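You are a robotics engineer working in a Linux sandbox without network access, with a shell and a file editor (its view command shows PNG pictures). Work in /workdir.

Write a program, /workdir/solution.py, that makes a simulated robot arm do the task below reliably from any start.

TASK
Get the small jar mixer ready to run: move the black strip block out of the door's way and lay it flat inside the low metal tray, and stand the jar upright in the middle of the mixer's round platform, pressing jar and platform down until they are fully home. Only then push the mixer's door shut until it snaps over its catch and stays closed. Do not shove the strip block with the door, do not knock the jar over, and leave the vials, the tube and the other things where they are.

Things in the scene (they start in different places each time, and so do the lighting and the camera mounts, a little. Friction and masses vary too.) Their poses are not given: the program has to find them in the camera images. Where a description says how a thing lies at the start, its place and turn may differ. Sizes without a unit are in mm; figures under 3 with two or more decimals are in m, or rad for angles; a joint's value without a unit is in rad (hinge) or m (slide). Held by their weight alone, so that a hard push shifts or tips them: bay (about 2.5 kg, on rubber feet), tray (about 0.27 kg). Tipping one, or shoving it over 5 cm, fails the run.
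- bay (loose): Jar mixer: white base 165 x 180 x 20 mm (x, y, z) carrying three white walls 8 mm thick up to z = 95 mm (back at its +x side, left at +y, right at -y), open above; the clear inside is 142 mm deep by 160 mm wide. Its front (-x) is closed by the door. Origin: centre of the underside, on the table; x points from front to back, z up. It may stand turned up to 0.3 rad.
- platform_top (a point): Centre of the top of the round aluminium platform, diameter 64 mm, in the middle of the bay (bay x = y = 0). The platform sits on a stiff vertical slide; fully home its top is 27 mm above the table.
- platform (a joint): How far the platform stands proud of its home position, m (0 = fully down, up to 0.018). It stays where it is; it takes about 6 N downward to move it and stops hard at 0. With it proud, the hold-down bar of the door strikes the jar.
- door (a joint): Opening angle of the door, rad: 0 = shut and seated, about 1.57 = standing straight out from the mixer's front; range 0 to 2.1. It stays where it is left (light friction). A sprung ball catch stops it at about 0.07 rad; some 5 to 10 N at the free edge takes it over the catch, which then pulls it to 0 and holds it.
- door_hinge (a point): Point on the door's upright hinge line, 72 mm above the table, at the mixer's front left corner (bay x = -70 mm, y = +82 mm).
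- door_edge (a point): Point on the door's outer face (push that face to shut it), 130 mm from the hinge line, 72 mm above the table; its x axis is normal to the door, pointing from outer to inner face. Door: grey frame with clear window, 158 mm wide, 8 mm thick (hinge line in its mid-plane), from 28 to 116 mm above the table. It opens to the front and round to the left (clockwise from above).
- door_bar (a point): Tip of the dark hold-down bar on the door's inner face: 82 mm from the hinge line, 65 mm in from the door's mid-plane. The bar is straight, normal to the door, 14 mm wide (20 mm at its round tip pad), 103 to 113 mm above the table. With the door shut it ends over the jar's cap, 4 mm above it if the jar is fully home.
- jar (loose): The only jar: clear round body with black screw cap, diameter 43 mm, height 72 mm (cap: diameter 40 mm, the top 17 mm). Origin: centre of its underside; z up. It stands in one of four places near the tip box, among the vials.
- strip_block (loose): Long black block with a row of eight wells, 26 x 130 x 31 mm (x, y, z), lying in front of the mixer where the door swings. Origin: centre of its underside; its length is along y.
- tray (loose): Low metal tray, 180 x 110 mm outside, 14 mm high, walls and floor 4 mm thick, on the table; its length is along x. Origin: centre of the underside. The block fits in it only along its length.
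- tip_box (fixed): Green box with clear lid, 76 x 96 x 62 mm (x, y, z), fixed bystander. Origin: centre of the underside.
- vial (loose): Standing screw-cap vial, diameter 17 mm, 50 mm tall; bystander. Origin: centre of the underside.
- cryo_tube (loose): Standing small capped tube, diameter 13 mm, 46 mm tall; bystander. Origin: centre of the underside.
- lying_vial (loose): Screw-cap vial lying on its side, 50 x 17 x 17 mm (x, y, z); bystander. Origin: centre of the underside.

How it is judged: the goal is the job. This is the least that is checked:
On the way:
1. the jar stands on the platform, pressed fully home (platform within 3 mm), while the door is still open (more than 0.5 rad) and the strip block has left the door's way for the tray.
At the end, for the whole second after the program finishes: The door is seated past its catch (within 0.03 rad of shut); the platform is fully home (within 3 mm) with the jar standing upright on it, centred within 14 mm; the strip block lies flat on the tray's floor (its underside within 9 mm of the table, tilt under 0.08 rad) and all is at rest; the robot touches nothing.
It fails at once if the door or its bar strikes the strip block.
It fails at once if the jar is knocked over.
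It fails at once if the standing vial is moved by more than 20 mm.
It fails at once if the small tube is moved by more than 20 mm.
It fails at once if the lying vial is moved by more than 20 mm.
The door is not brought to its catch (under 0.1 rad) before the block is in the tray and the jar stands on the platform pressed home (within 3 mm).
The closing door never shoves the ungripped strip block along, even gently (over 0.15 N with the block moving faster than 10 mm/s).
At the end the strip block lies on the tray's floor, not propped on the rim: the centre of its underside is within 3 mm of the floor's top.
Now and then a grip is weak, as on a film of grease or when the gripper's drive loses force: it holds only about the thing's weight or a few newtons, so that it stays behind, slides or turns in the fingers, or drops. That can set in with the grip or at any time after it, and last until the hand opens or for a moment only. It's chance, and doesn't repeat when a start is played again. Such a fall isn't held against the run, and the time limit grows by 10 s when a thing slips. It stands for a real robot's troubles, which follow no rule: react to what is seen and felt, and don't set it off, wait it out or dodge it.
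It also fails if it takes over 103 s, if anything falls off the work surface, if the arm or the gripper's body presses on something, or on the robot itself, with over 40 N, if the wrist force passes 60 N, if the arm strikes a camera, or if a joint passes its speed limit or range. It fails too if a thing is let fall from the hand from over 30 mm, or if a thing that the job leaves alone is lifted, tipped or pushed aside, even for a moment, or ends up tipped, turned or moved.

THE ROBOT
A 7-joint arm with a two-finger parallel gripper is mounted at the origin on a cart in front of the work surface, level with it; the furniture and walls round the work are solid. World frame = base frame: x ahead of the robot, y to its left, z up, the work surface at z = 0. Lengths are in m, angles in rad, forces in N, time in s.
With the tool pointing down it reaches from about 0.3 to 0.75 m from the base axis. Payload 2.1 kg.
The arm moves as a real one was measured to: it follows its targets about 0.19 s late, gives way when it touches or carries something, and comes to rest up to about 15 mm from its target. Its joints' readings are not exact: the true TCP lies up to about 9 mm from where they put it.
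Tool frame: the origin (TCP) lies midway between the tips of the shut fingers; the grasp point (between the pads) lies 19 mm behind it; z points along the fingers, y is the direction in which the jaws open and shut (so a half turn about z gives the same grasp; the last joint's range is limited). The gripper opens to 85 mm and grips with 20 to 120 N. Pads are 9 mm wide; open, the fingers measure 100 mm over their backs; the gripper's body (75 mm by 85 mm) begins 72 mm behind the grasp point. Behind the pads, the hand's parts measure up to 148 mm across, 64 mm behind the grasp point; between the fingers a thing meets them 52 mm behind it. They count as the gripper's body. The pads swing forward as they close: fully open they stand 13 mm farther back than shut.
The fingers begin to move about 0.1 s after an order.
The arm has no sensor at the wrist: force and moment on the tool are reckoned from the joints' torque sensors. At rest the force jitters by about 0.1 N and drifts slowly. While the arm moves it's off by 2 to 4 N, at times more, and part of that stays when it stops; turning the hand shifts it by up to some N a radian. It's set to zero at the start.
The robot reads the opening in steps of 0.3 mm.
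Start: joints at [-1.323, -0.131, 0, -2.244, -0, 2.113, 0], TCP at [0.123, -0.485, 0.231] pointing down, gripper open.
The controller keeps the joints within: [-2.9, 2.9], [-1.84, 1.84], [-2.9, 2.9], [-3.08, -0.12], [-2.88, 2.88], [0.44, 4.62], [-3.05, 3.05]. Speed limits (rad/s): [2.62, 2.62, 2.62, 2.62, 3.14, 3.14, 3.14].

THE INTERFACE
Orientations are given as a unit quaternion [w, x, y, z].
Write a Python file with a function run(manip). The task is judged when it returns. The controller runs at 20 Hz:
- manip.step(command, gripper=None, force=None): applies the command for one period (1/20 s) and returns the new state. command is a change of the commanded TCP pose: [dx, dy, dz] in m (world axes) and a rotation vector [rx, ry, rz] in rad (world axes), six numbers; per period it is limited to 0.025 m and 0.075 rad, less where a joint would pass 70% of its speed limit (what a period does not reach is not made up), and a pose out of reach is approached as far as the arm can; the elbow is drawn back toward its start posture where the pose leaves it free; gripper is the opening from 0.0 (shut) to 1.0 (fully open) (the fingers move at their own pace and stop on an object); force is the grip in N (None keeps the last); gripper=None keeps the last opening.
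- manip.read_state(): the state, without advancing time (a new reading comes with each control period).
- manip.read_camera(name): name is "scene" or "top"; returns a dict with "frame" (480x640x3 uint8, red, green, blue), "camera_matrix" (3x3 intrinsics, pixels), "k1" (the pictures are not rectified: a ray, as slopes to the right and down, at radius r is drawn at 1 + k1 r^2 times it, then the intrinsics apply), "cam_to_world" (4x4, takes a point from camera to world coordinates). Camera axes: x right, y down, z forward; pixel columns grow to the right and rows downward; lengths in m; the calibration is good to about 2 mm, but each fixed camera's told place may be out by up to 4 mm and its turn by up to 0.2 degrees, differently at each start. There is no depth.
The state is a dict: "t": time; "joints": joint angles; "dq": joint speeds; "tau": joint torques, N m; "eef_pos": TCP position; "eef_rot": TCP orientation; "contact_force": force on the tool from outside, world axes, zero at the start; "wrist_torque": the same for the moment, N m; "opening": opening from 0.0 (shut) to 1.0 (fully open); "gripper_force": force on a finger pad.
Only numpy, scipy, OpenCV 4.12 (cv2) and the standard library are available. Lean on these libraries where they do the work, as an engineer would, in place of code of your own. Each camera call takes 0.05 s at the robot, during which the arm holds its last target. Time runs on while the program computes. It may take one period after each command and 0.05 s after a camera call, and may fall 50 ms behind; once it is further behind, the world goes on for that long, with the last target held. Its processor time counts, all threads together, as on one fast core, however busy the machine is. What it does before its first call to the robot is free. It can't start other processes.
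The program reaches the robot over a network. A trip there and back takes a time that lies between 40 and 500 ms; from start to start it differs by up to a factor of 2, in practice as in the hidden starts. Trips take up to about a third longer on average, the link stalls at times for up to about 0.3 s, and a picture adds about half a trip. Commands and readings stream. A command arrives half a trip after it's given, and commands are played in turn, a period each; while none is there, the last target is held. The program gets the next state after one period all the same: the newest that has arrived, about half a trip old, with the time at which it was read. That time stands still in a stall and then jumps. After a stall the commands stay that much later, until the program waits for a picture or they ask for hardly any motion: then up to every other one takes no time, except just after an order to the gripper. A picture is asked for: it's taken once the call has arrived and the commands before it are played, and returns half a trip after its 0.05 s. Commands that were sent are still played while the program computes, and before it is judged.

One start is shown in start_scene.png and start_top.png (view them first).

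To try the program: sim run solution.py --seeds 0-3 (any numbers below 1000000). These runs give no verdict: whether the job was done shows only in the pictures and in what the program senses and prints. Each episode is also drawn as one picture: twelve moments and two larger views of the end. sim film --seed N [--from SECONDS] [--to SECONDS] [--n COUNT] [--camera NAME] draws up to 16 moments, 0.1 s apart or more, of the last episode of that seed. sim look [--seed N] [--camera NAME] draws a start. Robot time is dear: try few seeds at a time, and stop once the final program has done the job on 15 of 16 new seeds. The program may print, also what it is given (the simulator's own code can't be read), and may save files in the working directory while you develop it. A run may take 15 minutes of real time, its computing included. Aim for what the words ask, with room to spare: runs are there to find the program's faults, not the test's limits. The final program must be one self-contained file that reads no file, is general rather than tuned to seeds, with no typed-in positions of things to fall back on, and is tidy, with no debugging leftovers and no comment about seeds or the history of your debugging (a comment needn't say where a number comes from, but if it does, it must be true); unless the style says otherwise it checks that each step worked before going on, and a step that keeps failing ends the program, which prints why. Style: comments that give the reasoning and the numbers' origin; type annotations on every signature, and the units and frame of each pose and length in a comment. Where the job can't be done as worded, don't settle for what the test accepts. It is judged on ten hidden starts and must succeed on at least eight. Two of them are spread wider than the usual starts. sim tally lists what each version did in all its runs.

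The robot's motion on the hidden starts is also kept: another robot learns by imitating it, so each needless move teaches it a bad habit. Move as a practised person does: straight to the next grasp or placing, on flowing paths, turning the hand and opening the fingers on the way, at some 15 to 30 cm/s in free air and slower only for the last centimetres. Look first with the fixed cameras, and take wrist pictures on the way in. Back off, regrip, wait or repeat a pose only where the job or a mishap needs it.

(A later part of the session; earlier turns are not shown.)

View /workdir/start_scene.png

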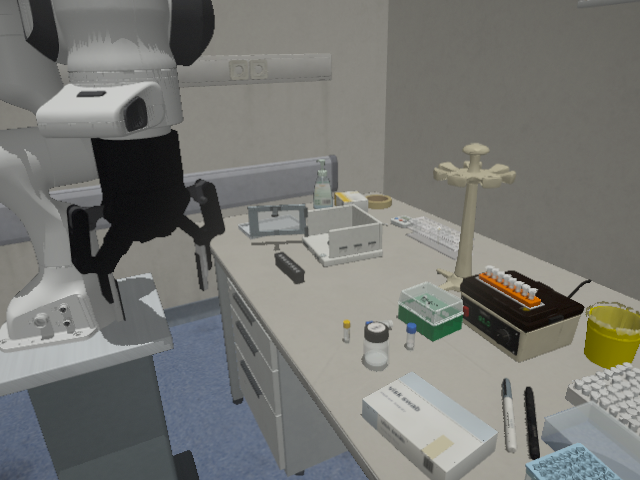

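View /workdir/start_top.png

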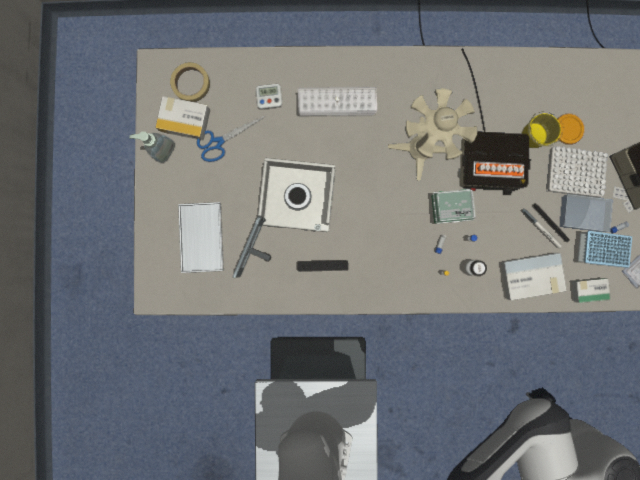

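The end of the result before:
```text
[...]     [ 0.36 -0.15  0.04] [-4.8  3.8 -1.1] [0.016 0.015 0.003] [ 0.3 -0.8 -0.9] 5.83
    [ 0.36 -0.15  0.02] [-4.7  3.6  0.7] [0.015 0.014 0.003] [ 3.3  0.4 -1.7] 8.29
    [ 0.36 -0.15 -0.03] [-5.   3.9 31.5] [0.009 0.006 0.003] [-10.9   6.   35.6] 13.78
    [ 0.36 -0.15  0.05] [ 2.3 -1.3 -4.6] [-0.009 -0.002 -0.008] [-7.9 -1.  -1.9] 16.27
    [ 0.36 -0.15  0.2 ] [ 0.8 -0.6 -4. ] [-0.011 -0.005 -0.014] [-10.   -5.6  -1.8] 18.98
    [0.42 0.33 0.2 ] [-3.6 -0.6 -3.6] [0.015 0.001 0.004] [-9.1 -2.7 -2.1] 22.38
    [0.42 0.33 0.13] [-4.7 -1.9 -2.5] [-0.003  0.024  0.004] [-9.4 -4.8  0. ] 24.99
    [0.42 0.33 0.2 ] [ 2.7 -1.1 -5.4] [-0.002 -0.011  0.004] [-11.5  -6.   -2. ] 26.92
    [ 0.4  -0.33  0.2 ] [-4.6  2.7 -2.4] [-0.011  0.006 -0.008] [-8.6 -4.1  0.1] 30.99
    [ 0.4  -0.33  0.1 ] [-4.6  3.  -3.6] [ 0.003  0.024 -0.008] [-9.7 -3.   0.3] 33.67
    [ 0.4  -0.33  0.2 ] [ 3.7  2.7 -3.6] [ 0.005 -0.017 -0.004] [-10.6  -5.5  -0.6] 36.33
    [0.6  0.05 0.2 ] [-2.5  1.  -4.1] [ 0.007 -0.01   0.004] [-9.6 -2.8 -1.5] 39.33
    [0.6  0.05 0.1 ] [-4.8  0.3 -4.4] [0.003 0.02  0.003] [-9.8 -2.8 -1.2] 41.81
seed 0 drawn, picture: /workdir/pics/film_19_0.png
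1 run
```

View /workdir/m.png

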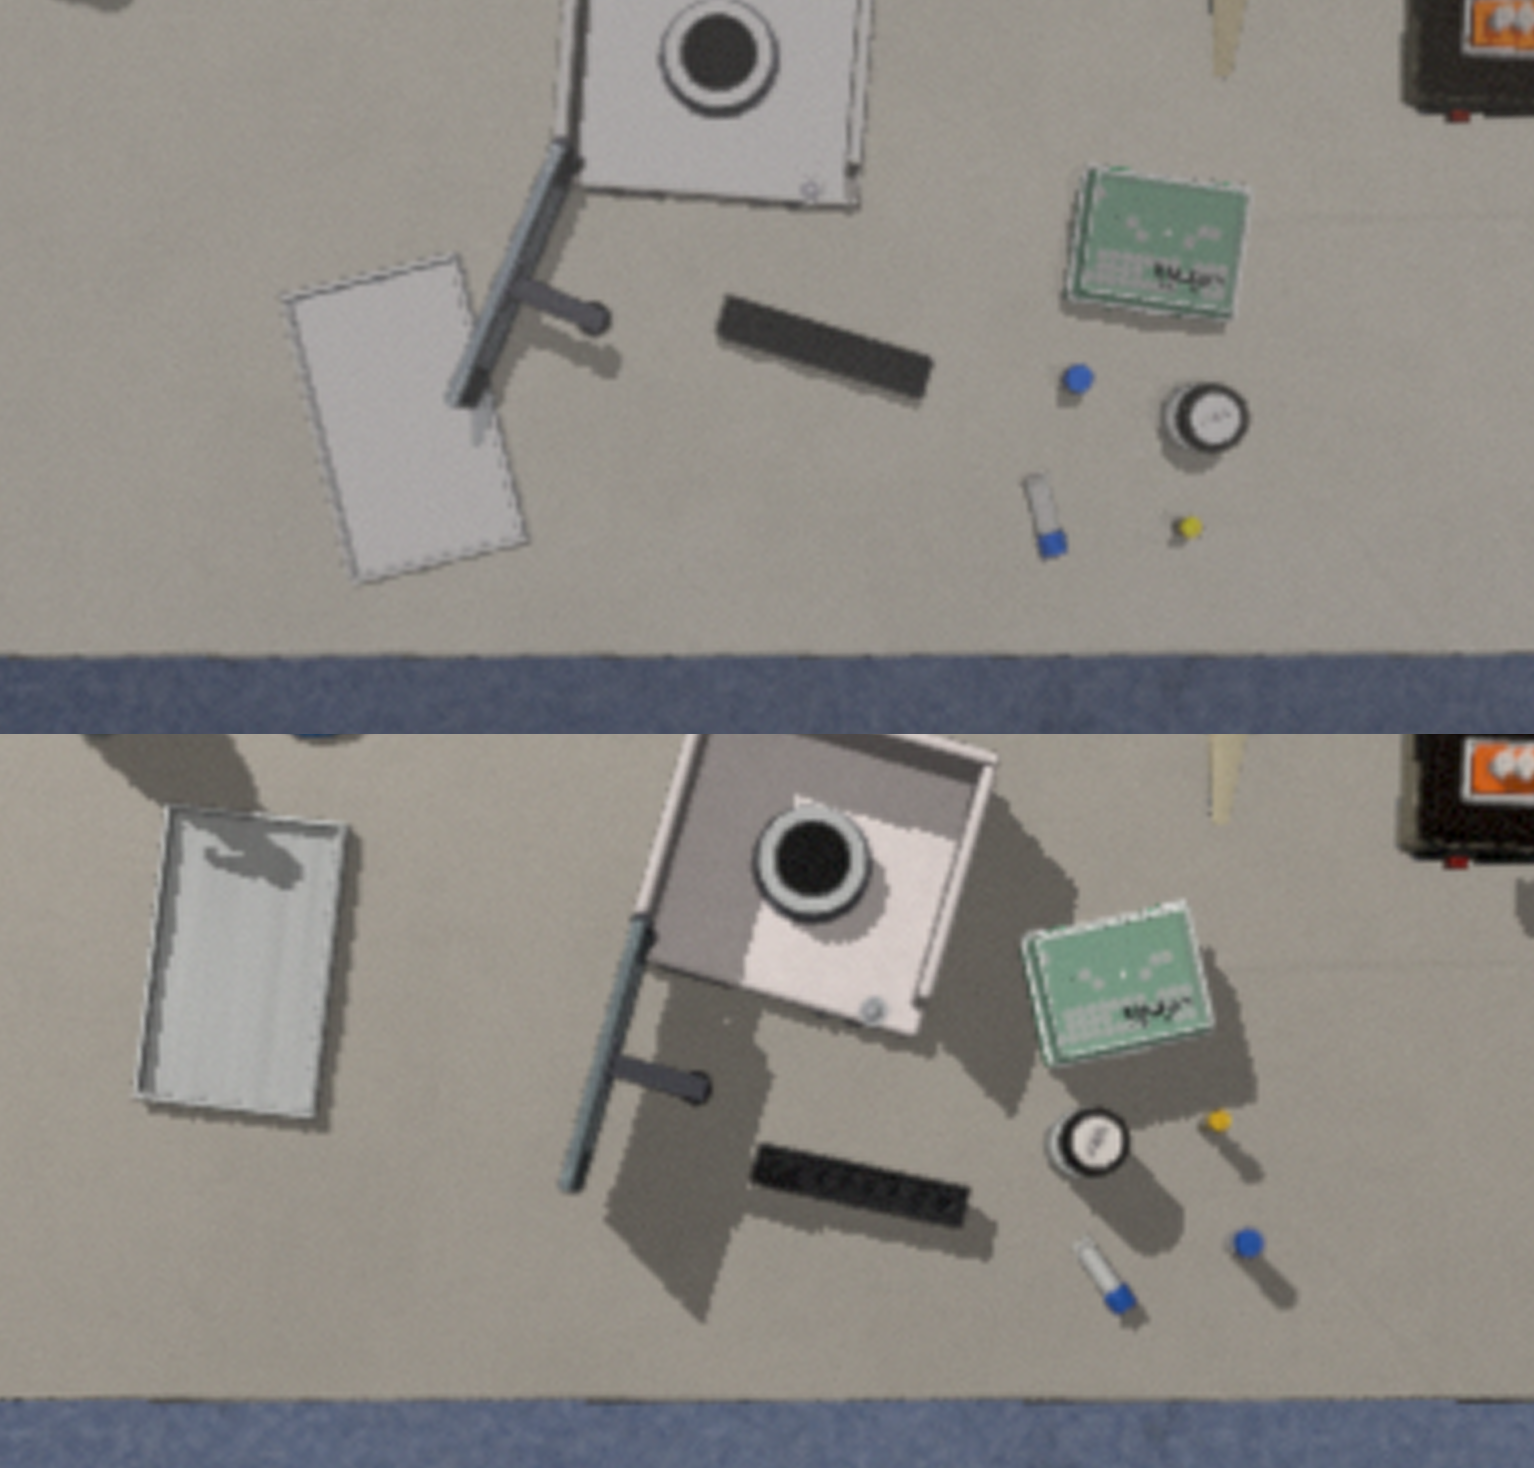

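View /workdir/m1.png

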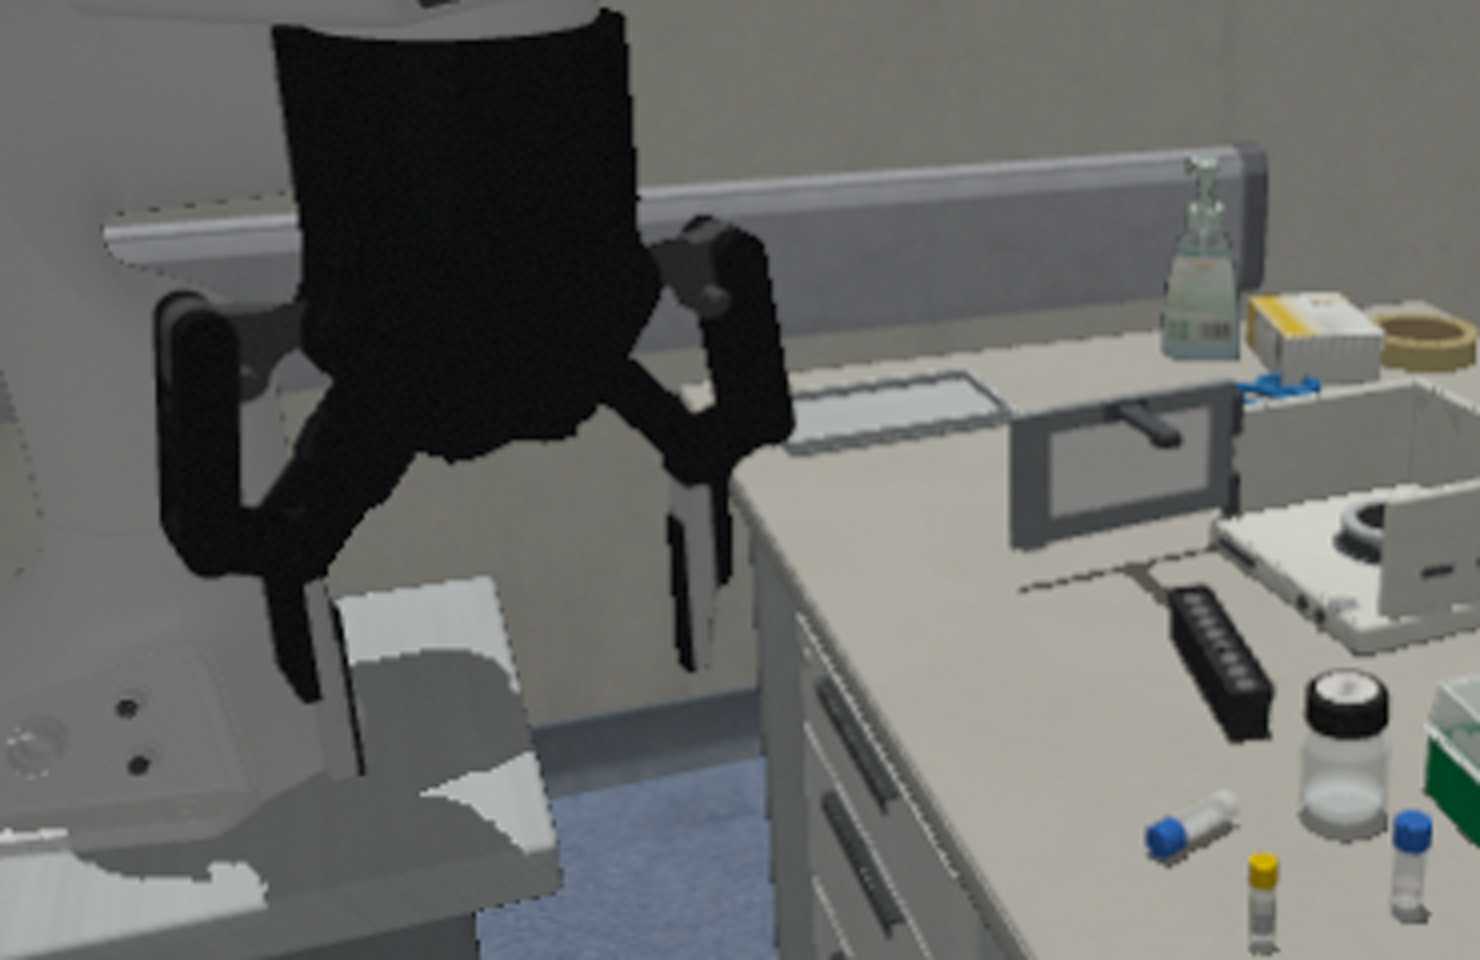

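```bash
cd /workdir; cat > dev/an.py <<'E'
import pickle,cv2,numpy as np
np.set_printoptions(suppress=True,linewidth=200,precision=1)
log,pics=pickle.load(open("data/dyn.pkl","rb"))
for i,(p,y,s) in enumerate(log[:330]):
    if i%2==0 or 190<i<210: print(i,round(s["t"],3),p*1000,s["eef_pos"]*1000,s["contact_force"],round(s["opening"],3),round(s["gripper_force"],1))
def proj(c,P):
    T=c["cam_to_world"];p=(P-T[:3,3])@T[:3,:3];s=p[...,:2]/p[...,2:];s=s*(1+c["k1"]*(s**2).sum(-1,keepdims=True));K=c["camera_matrix"]
    return s*K[0,0]+K[:2,2]
ims=[]
for sc,tp,s in pics:
    r=[]
    for c in (sc,tp):
        uv=proj(c,s["eef_pos"]); u,v=uv.round().astype(int)
        f=cv2.resize(c["frame"][v-60:v+30,u-45:u+45,::-1],None,fx=4,fy=4,interpolation=cv2.INTER_CUBIC)
        cv2.drawMarker(f,(int((uv[0]-u+45.5)*4),int((uv[1]-v+60.5)*4)),(0,0,255),0,10); r.append(f)
    ims.append(np.vstack(r))
ims.append(ims[0]*0)
cv2.imwrite("m.png",np.vstack([np.hstack(ims[:5]),np.hstack(ims[5:10])]))
E
python3 dev/an.py
```

View /workdir/m.png

View /workdir/pics/film_19_0.png

```text
0 0.0 [ 123. -485.  231.] [ 122.3 -483.4  230.2] [0. 0. 0.] 0.999 0.0
2 0.092 [ 123.8 -484.   230.9] [ 122.3 -483.4  230.2] [-0.  -0.1  0.1] 0.999 0.0
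4 0.183 [ 126.4 -480.9  230.4] [ 122.3 -483.4  230.2] [0.  0.1 0. ] 0.999 0.0
6 0.267 [ 131.7 -474.5  229.4] [ 122.3 -483.4  230.2] [-0.  -0.1  0. ] 0.999 0.0
8 0.375 [ 140.  -464.4  227.9] [ 122.3 -483.2  230. ] [-0.3 -0.4  0.3] 0.999 0.0
10 0.483 [ 151.7 -450.3  225.7] [ 123.3 -481.7  228.8] [-0.7 -0.8 -1.4] 0.999 0.0
12 0.583 [ 166.5 -432.4  223. ] [ 126.5 -478.6  226.7] [-1.7 -0.3 -1.9] 0.999 0.0
14 0.683 [ 184.3 -410.9  219.7] [ 132.9 -472.   223.9] [-2.1 -0.1 -1.5] 0.999 0.0
16 0.783 [ 204.5 -386.5  216. ] [ 143.1 -460.7  221.3] [-2.2  1.6 -0.4] 0.999 0.0
18 0.892 [ 226.5 -359.8  211.9] [ 158.7 -443.3  218.7] [-1.2 -0.1 -1.8] 0.999 0.0
20 0.983 [ 249.7 -331.8  207.7] [ 175.7 -424.9  216.5] [ 0.5  0.4 -0.6] 0.999 0.0
22 1.092 [ 273.3 -303.2  203.3] [ 198.6 -399.1  213.4] [-1.1 -1.1 -0.7] 0.999 0.0
24 1.183 [ 296.5 -275.2  199.1] [ 219.6 -374.5  210.3] [-0.3  1.1 -0.6] 0.999 0.0
26 1.292 [ 318.5 -248.5  195. ] [ 245.2 -343.1  206.3] [-1.7 -1.3  0.6] 0.999 0.0
28 1.392 [ 338.7 -224.1  191.3] [ 268.7 -313.2  202.3] [ 0.4  1.8 -3.4] 0.999 0.0
30 1.492 [ 356.5 -202.6  188. ] [ 291.3 -283.7  198.4] [ 0.8 -0.  -1.4] 0.999 0.0
32 1.592 [ 371.3 -184.7  185.3] [ 312.5 -255.6  194.5] [ 0.7  1.6 -0.8] 0.999 0.0
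34 1.692 [ 383.  -170.6  183.1] [ 331.6 -230.   191.1] [-0.5  0.3 -1.8] 0.999 0.0
36 1.792 [ 391.3 -160.5  181.6] [ 347.7 -207.5  188.9] [ 1.5  0.9 -1.6] 0.999 0.0
38 1.892 [ 396.6 -154.1  180.6] [ 360.7 -188.7  187.1] [ 2.   1.5 -1.6] 0.999 0.0
40 1.992 [ 399.2 -151.   180.1] [ 370.5 -173.6  184.7] [ 2.3  1.6 -2.3] 0.999 0.0
42 2.092 [ 400. -150.  180.] [ 377.9 -162.   182.1] [ 0.3  1.1 -3.1] 0.999 0.0
44 2.192 [ 400. -150.  180.] [ 383.6 -154.2  180.3] [ 1.6  0.7 -1.9] 0.999 0.0
46 2.283 [ 400. -150.  180.] [ 387.4 -149.7  179.2] [-0.9  1.7 -1.4] 0.999 0.0
48 2.392 [ 400. -150.  180.] [ 390.1 -146.7  178.4] [-0.1  0.4 -3. ] 0.999 0.0
50 2.492 [ 400. -150.  180.] [ 391.2 -145.6  178.2] [ 0.4 -0.2 -2.9] 0.999 0.0
52 2.592 [ 400. -150.  180.] [ 391.5 -145.3  178.2] [ 0.9 -0.1 -2.2] 0.999 0.0
54 2.692 [ 400. -150.  180.] [ 391.5 -145.5  178.4] [ 1.  -0.3 -2.3] 0.999 0.0
56 2.783 [ 400. -150.  180.] [ 391.5 -145.6  178.5] [ 1.1 -0.3 -2.6] 0.999 0.0
58 2.892 [ 400. -150.  180.] [ 391.5 -145.4  178.6] [ 1.  -0.5 -2.3] 0.999 0.0
60 2.992 [ 400. -150.  180.] [ 391.6 -145.3  178.6] [ 1.2 -0.1 -2.3] 0.999 0.0
62 3.092 [ 400. -150.  180.] [ 391.7 -145.2  178.6] [ 1.7 -0.  -2.4] 0.999 0.0
64 3.667 [ 400.  -150.   179.9] [ 391.8 -144.9  178.4] [ 1.2 -0.  -2.4] 0.999 0.0
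66 3.767 [ 399.4 -150.   177.8] [ 391.8 -144.9  178.4] [ 1.1 -0.  -2.4] 0.999 0.0
68 3.867 [ 397.4 -150.   171. ] [ 391.8 -144.9  178.4] [ 1.  -0.2 -2.6] 0.971 0.0
70 3.967 [ 393.9 -150.   158.7] [ 391.9 -145.1  178.4] [ 0.8  0.1 -2.5] 0.801 0.0
72 4.075 [ 389.  -150.   141.5] [ 392.5 -145.4  177.6] [ 0.7  1.  -1.6] 0.614 0.0
74 4.175 [ 383.1 -150.   120.9] [ 392.9 -146.1  173.6] [ 1.5  1.3 -0.6] 0.599 0.0
76 4.275 [ 376.9 -150.    99.1] [ 391.3 -146.9  163.5] [ 2.6  0.2 -0.6] 0.599 0.0
78 4.375 [ 371.  -150.    78.5] [ 387.3 -147.5  147.4] [ 0.6 -0.3 -1. ] 0.599 0.0
80 4.475 [ 366.1 -150.    61.3] [ 381.4 -147.7  127.6] [ 2.  -0.2  0.4] 0.599 0.0
82 4.575 [ 362.6 -150.    49. ] [ 374.9 -147.9  106.3] [ 1.1  0.1 -1.7] 0.599 0.0
84 4.675 [ 360.6 -150.    42.2] [ 368.2 -147.8   85.4] [ 0.2  1.5 -1.4] 0.599 0.0
86 4.775 [ 360.  -150.    40.1] [ 362.1 -147.5   66.9] [ 0.9 -1.2 -1.8] 0.599 0.0
88 4.875 [ 360. -150.   40.] [ 357.7 -147.1   52.6] [ 0.3 -0.2 -2.5] 0.599 0.0
90 4.958 [ 360. -150.   40.] [ 355.5 -146.8   44.7] [-0.3  0.6 -3.3] 0.599 0.0
92 5.075 [ 360. -150.   40.] [ 354.6 -146.6   39.4] [ 0.9 -0.9 -1.3] 0.599 0.0
94 5.175 [ 360. -150.   40.] [ 354.7 -146.5   38.6] [-0.1 -0.8 -0.6] 0.599 0.0
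96 5.267 [ 360. -150.   40.] [ 355.  -146.3   38.7] [ 0.3 -1.  -0.5] 0.599 0.0
98 5.375 [ 360. -150.   40.] [ 355.2 -146.1   38.8] [ 0.3 -0.5 -0.7] 0.599 0.0
100 5.475 [ 360. -150.   40.] [ 355.3 -146.    38.8] [ 0.3 -0.8 -0.7] 0.599 0.0
102 5.567 [ 360. -150.   40.] [ 355.3 -146.    38.8] [ 0.3 -0.9 -0.8] 0.599 0.0
104 5.675 [ 360. -150.   40.] [ 355.2 -146.1   38.8] [ 0.4 -0.9 -0.7] 0.599 0.0
106 5.767 [ 360. -150.   40.] [ 355.2 -146.1   38.9] [ 0.3 -0.8 -0.9] 0.599 0.0
108 6.35 [ 360. -150.   40.] [ 355.3 -146.1   38.9] [ 0.6 -0.7 -1. ] 0.599 0.0
110 6.45 [ 360.  -150.    39.5] [ 355.3 -146.1   38.9] [ 0.5 -0.7 -1.1] 0.599 0.0
112 6.55 [ 360.  -150.    37.9] [ 355.3 -146.1   38.9] [ 0.6 -0.8 -1. ] 0.559 0.0
114 6.65 [ 360.  -150.    35.3] [ 355.3 -146.2   38.9] [ 0.5 -0.7 -1.1] 0.385 0.0
116 6.75 [ 360.  -150.    31.9] [ 355.4 -146.3   39. ] [ 0.5 -0.3 -1. ] 0.208 0.0
118 6.842 [ 360.  -150.    28.1] [ 355.8 -146.6   39. ] [-0.1 -0.2 -1.6] 0.047 0.0
120 6.942 [ 360.  -150.    24.7] [ 356.3 -146.9   38.2] [-0.   0.2 -0.6] 0.0 0.0
122 7.05 [ 360.  -150.    22.1] [ 356.6 -147.    35.8] [-0.3 -0.5 -1.2] 0.0 0.0
124 7.15 [ 360.  -150.    20.5] [ 356.6 -147.1   32.3] [-0.4  0.3 -0. ] 0.0 0.0
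126 7.242 [ 360. -150.   20.] [ 356.4 -147.    28.7] [ 2.   1.3 -1.9] 0.0 0.0
128 7.35 [ 360. -150.   20.] [ 355.9 -146.8   24.9] [ 1.5 -0.6 -1.6] 0.0 0.0
130 7.442 [ 360. -150.   20.] [ 355.6 -146.6   22.5] [ 1.8 -1.3 -2.2] 0.0 0.0
132 7.542 [ 360. -150.   20.] [ 355.3 -146.5   21.1] [ 2.9 -0.  -1.7] 0.0 0.0
134 7.65 [ 360. -150.   20.] [ 355.2 -146.4   20.7] [ 3.1 -0.  -1.7] 0.0 0.0
136 7.742 [ 360. -150.   20.] [ 355.3 -146.4   20.7] [ 3.2  0.3 -1.8] 0.0 0.0
138 7.85 [ 360. -150.   20.] [ 355.3 -146.4   20.7] [ 3.2  0.3 -1.8] 0.0 0.0
140 7.933 [ 360. -150.   20.] [ 355.3 -146.4   20.7] [ 3.4  0.3 -1.8] 0.0 0.0
142 8.05 [ 360. -150.   20.] [ 355.3 -146.4   20.7] [ 3.4  0.5 -1.8] 0.0 0.0
144 8.133 [ 360. -150.   20.] [ 355.3 -146.4   20.7] [ 3.5  0.3 -1.8] 0.0 0.0
146 8.242 [ 360. -150.   20.] [ 355.3 -146.4   20.7] [ 3.3  0.3 -1.6] 0.0 0.0
148 8.825 [ 360. -150.   20.] [ 355.3 -146.4   20.7] [ 3.2  0.3 -1.6] 0.0 0.0
150 8.925 [ 360. -150.   20.] [ 355.3 -146.4   20.7] [ 3.3  0.3 -1.5] 0.0 0.0
152 9.025 [ 360.  -150.    19.9] [ 355.3 -146.4   20.7] [ 3.1  0.2 -1.6] 0.0 0.0
154 9.117 [ 360.  -150.    19.7] [ 355.3 -146.4   20.7] [ 3.1  0.  -1.7] 0.0 0.0
156 9.225 [ 360.  -150.    19.4] [ 355.3 -146.4   20.7] [ 3.   0.  -1.5] 0.0 0.0
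158 9.317 [ 360. -150.   19.] [ 355.4 -146.4   20.7] [ 3.   0.2 -1.5] 0.0 0.0
160 9.425 [ 360.  -150.    18.3] [ 355.4 -146.5   20.7] [ 3.   0.1 -1.6] 0.0 0.0
162 9.525 [ 360.  -150.    17.6] [ 355.5 -146.5   20.7] [ 3.3 -0.  -1.8] 0.0 0.0
164 9.625 [ 360.  -150.    16.6] [ 355.6 -146.5   20.6] [ 3.   0.  -1.5] 0.0 0.0
166 9.717 [ 360.  -150.    15.5] [ 355.6 -146.5   20.3] [ 2.8 -0.8 -1.7] 0.0 0.0
168 9.825 [ 360.  -150.    14.1] [ 355.7 -146.5   19.7] [ 3.  -1.1 -1.1] 0.0 0.0
170 9.925 [ 360.  -150.    12.7] [ 355.7 -146.5   18.9] [ 2.9 -1.3  0.1] 0.0 0.0
172 10.025 [ 360. -150.   11.] [ 355.7 -146.5   17.9] [ 1.5 -1.6 -0.7] 0.0 0.0
174 10.117 [ 360.  -150.     9.2] [ 355.6 -146.5   16.8] [ 2.3 -0.4  0.1] 0.0 0.0
176 10.225 [ 360.  -150.     7.3] [ 355.6 -146.5   15.3] [ 2.3 -1.1 -0.4] 0.0 0.0
178 10.325 [ 360.  -150.     5.2] [ 355.5 -146.4   13.7] [ 2.3 -1.   0.3] 0.0 0.0
180 10.417 [ 360. -150.    3.] [ 355.4 -146.4   12.2] [ 2.  -0.8  0.2] 0.0 0.0
182 10.517 [ 360.  -150.     0.8] [ 355.3 -146.4   10.3] [ 1.6  0.5 -0.6] 0.0 0.0
184 10.625 [ 360.  -150.    -1.5] [ 355.2 -146.3    8.2] [1.6 0.  0.3] 0.0 0.0
186 10.725 [ 360.  -150.    -3.8] [ 355.1 -146.3    6.1] [ 1.7 -0.2  0.9] 0.0 0.0
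188 10.825 [ 360.  -150.    -6.2] [ 354.9 -146.2    3.9] [ 1.1 -0.2  1.2] 0.0 0.0
190 10.925 [ 360.  -150.    -8.5] [ 354.8 -146.1    1.7] [-1.8  2.8 15.3] 0.0 8.6
191 10.975 [ 360.  -150.    -9.7] [ 354.9 -146.2    1.8] [-2.2  1.7  7.2] -0.0 3.8
192 11.017 [ 360.  -150.   -10.8] [ 354.9 -146.2    1.8] [-1.9  1.7  8.1] -0.0 4.4
193 11.067 [ 360.  -150.   -11.9] [ 354.9 -146.2    1.8] [-1.9  2.   8.5] -0.0 4.6
194 11.117 [ 360. -150.  -13.] [ 354.9 -146.2    1.8] [-2.1  1.8  7.9] -0.0 4.2
195 11.175 [ 360.  -150.   -14.1] [ 354.9 -146.2    1.7] [-2.4  1.8  8.5] -0.0 4.6
196 11.217 [ 360.  -150.   -15.2] [ 354.9 -146.2    1.7] [-3.   2.2  9.7] -0.0 5.3
197 11.275 [ 360.  -150.   -16.2] [ 354.9 -146.2    1.7] [-3.6  2.2 11. ] -0.0 5.9
198 11.308 [ 360.  -150.   -17.3] [ 354.9 -146.2    1.7] [-3.8  2.4 11.7] -0.0 6.3
199 11.358 [ 360.  -150.   -18.2] [ 354.9 -146.2    1.7] [-4.3  2.6 13. ] -0.0 6.9
200 11.425 [ 360.  -150.   -19.2] [ 355.  -146.2    1.7] [-4.8  2.9 15.3] -0.0 8.1
201 11.475 [ 360.  -150.   -20.1] [ 355.  -146.2    1.6] [-5.4  3.2 16.9] -0.0 9.0
202 11.517 [ 360. -150.  -21.] [ 355.  -146.2    1.6] [-5.9  3.4 18.3] -0.0 9.6
203 11.575 [ 360.  -150.   -21.8] [ 355.  -146.1    1.6] [-6.3  3.6 20. ] -0.0 10.5
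204 11.617 [ 360.  -150.   -22.7] [ 355.  -146.1    1.6] [-6.9  3.9 21.3] -0.0 11.1
205 11.675 [ 360.  -150.   -23.4] [ 355.  -146.1    1.6] [-7.4  3.9 23. ] -0.0 11.9
206 11.725 [ 360.  -150.   -24.1] [ 355.  -146.1    1.6] [-7.6  4.2 24.3] -0.0 12.6
207 11.775 [ 360.  -150.   -24.8] [ 355.  -146.1    1.5] [-8.   4.4 25.7] -0.0 13.3
208 11.808 [ 360.  -150.   -25.5] [ 355.  -146.1    1.5] [-8.2  4.5 26.4] -0.0 13.7
209 11.867 [ 360.  -150.   -26.1] [ 355.  -146.1    1.5] [-8.8  4.6 27.7] -0.0 14.4
210 11.925 [ 360.  -150.   -26.6] [ 355.  -146.1    1.5] [-9.1  4.9 29.2] -0.0 15.0
212 12.025 [ 360.  -150.   -27.6] [ 355.  -146.1    1.5] [-9.5  4.9 30.6] -0.0 15.9
214 12.125 [ 360.  -150.   -28.3] [ 355.  -146.1    1.5] [-9.7  5.2 32. ] -0.0 16.5
216 12.225 [ 360. -150.  -29.] [ 355.  -146.1    1.5] [-10.2   5.6  32.8] -0.0 17.0
218 12.325 [ 360.  -150.   -29.4] [ 355.  -146.1    1.5] [-10.6   5.8  33.7] -0.0 17.4
220 12.417 [ 360.  -150.   -29.7] [ 355.  -146.1    1.5] [-11.    5.7  34.2] -0.0 17.7
222 12.517 [ 360.  -150.   -29.9] [ 355.  -146.1    1.5] [-10.7   5.8  34.7] -0.0 17.9
224 12.625 [ 360. -150.  -30.] [ 355.  -146.1    1.5] [-10.8   6.   35.2] 0.0 18.1
226 12.725 [ 360. -150.  -30.] [ 355.  -146.1    1.5] [-10.9   6.1  35.5] 0.0 18.2
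228 12.825 [ 360. -150.  -30.] [ 355.  -146.1    1.5] [-10.8   6.2  35.5] 0.0 18.3
230 12.925 [ 360. -150.  -30.] [ 355.  -146.1    1.5] [-10.8   6.1  35.6] 0.0 18.3
232 13.025 [ 360. -150.  -30.] [ 355.  -146.1    1.5] [-10.8   5.9  35.6] 0.0 18.3
234 13.117 [ 360. -150.  -30.] [ 355.  -146.1    1.5] [-10.7   6.   35.6] 0.0 18.3
236 13.225 [ 360. -150.  -30.] [ 355.  -146.1    1.5] [-10.9   5.9  35.7] 0.0 18.3
238 13.317 [ 360. -150.  -30.] [ 355.  -146.1    1.5] [-10.7   5.8  35.6] 0.0 18.3
240 13.425 [ 360. -150.  -30.] [ 355.  -146.1    1.5] [-10.9   6.   35.6] 0.0 18.3
242 13.517 [ 360. -150.  -30.] [ 355.  -146.1    1.5] [-10.9   6.1  35.8] 0.0 18.3
244 13.625 [ 360. -150.  -30.] [ 355.  -146.1    1.5] [-11.    5.9  35.6] 0.0 18.3
246 13.717 [ 360. -150.  -30.] [ 355.  -146.1    1.5] [-11.    5.9  35.6] 0.0 18.3
248 13.825 [ 360. -150.  -30.] [ 355.  -146.1    1.5] [-10.9   6.   35.6] 0.0 18.3
250 13.917 [ 360.  -150.   -29.3] [ 355.  -146.1    1.5] [-11.    6.   35.6] 0.0 18.3
252 14.008 [ 360.  -150.   -27.2] [ 355.  -146.1    1.5] [-11.    6.1  35.6] 0.0 18.3
254 14.125 [ 360.  -150.   -23.1] [ 355.  -146.1    1.5] [-11.    5.9  35.3] 0.0 18.1
256 14.225 [ 360. -150.  -17.] [ 355.  -146.1    1.5] [-10.8   6.1  34.1] -0.0 17.5
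258 14.317 [ 360.  -150.    -9.1] [ 355.  -146.1    1.5] [-10.    6.3  31.6] -0.0 16.1
260 14.425 [ 360.  -150.     0.1] [ 355.  -146.2    1.6] [-8.2  3.1 25.8] -0.0 13.2
262 14.517 [ 360. -150.   10.] [ 355.  -146.3    1.6] [-5.5  1.3 18. ] -0.0 9.2
264 14.617 [ 360.  -150.    19.9] [ 355.2 -146.5    1.7] [-4.2  0.1  8.9] -0.0 5.3
266 14.725 [ 360.  -150.    29.1] [ 355.3 -147.     1.9] [-4.   0.4  0.3] -0.0 0.9
268 14.825 [ 360. -150.   37.] [ 356.5 -147.5    2.8] [-2.7  0.3 -1.1] 0.0 0.0
270 14.925 [ 360.  -150.    43.1] [ 358.2 -147.9    6.7] [-3.8  0.3 -2.6] 0.0 0.0
272 15.025 [ 360.  -150.    47.2] [ 359.5 -148.7   13.9] [-5.3  1.  -1.3] 0.0 0.0
274 15.108 [ 360.  -150.    49.3] [ 360.3 -149.7   21.5] [-7.2 -0.9  0.1] 0.0 0.0
276 15.225 [ 360. -150.   50.] [ 361.1 -150.9   31.8] [-6.7 -1.1 -0.1] 0.0 0.0
278 15.325 [ 360. -150.   50.] [ 361.6 -151.7   38.8] [-7.3 -1.1 -0.6] 0.0 0.0
280 15.425 [ 360. -150.   50.] [ 361.9 -152.2   43.2] [-7.5 -1.8 -1.7] 0.0 0.0
282 15.517 [ 360. -150.   50.] [ 362.  -152.4   45.1] [-9.5 -2.4 -1.4] 0.0 0.0
284 15.625 [ 360. -150.   50.] [ 362.  -152.5   45.5] [-7.8 -2.3 -2.1] 0.0 0.0
286 15.717 [ 360. -150.   50.] [ 361.9 -152.4   45.4] [-7.  -1.8 -2. ] 0.0 0.0
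288 15.825 [ 360. -150.   50.] [ 362.  -152.2   45.4] [-7.6 -1.9 -2.4] 0.0 0.0
290 15.917 [ 360. -150.   50.] [ 362.1 -152.    45.4] [-7.8 -1.3 -2.2] 0.0 0.0
292 16.017 [ 360. -150.   50.] [ 362.2 -151.6   45.4] [-7.8 -1.  -2. ] 0.0 0.0
294 16.125 [ 360. -150.   50.] [ 362.3 -151.4   45.4] [-7.8 -0.9 -2.1] 0.0 0.0
296 16.225 [ 360. -150.   50.] [ 362.3 -151.3   45.4] [-7.8 -1.  -2. ] 0.0 0.0
298 16.825 [ 360.  -150.    50.1] [ 362.3 -151.3   45.4] [-8.  -0.9 -2.1] 0.0 0.0
300 16.925 [ 360.  -150.    52.4] [ 362.3 -151.3   45.4] [-7.9 -1.  -2.1] 0.0 0.0
302 17.025 [ 360.  -150.    59.7] [ 362.3 -151.3   45.4] [-8.  -1.  -2.1] 0.028 0.0
304 17.117 [ 360.  -150.    72.8] [ 362.2 -151.2   45.4] [-7.8 -1.  -1.9] 0.186 0.0
306 17.225 [ 360.  -150.    91.3] [ 361.3 -150.9   46. ] [-8.2 -1.6 -2.3] 0.375 0.0
308 17.325 [ 360.  -150.   113.3] [ 359.9 -150.6   49.8] [-8.2 -2.5 -3. ] 0.552 0.0
310 17.417 [ 360.  -150.   136.7] [ 359.2 -150.8   58.4] [-8.7 -3.1 -2.8] 0.714 0.0
312 17.517 [ 360.  -150.   158.7] [ 359.8 -151.7   73.7] [-9.5 -3.7 -3.8] 0.891 0.0
314 17.625 [ 360.  -150.   177.2] [ 360.9 -152.6   96.2] [-10.3  -2.4  -3.5] 0.999 0.0
316 17.708 [ 360.  -150.   190.3] [ 361.9 -153.1  116.3] [-9.  -0.7 -0.5] 0.999 0.0
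318 17.825 [ 360.  -150.   197.6] [ 362.7 -153.   145. ] [-10.1  -1.9  -0.1] 0.999 0.0
320 17.925 [ 360.  -150.   199.9] [ 362.7 -152.4  166.7] [-8.5 -4.2  0.2] 0.999 0.0
322 18.017 [ 360. -150.  200.] [ 362.4 -151.8  181.8] [-7.9 -3.7  0.9] 0.999 0.0
324 18.125 [ 360. -150.  200.] [ 361.9 -151.2  192.5] [-8.9 -2.9 -0.2] 0.999 0.0
326 18.217 [ 360. -150.  200.] [ 361.4 -150.9  195.9] [-10.5  -4.3  -1.8] 0.999 0.0
328 18.325 [ 360. -150.  200.] [ 361.  -150.7  196.1] [-10.   -5.4  -2. ] 0.999 0.0
```

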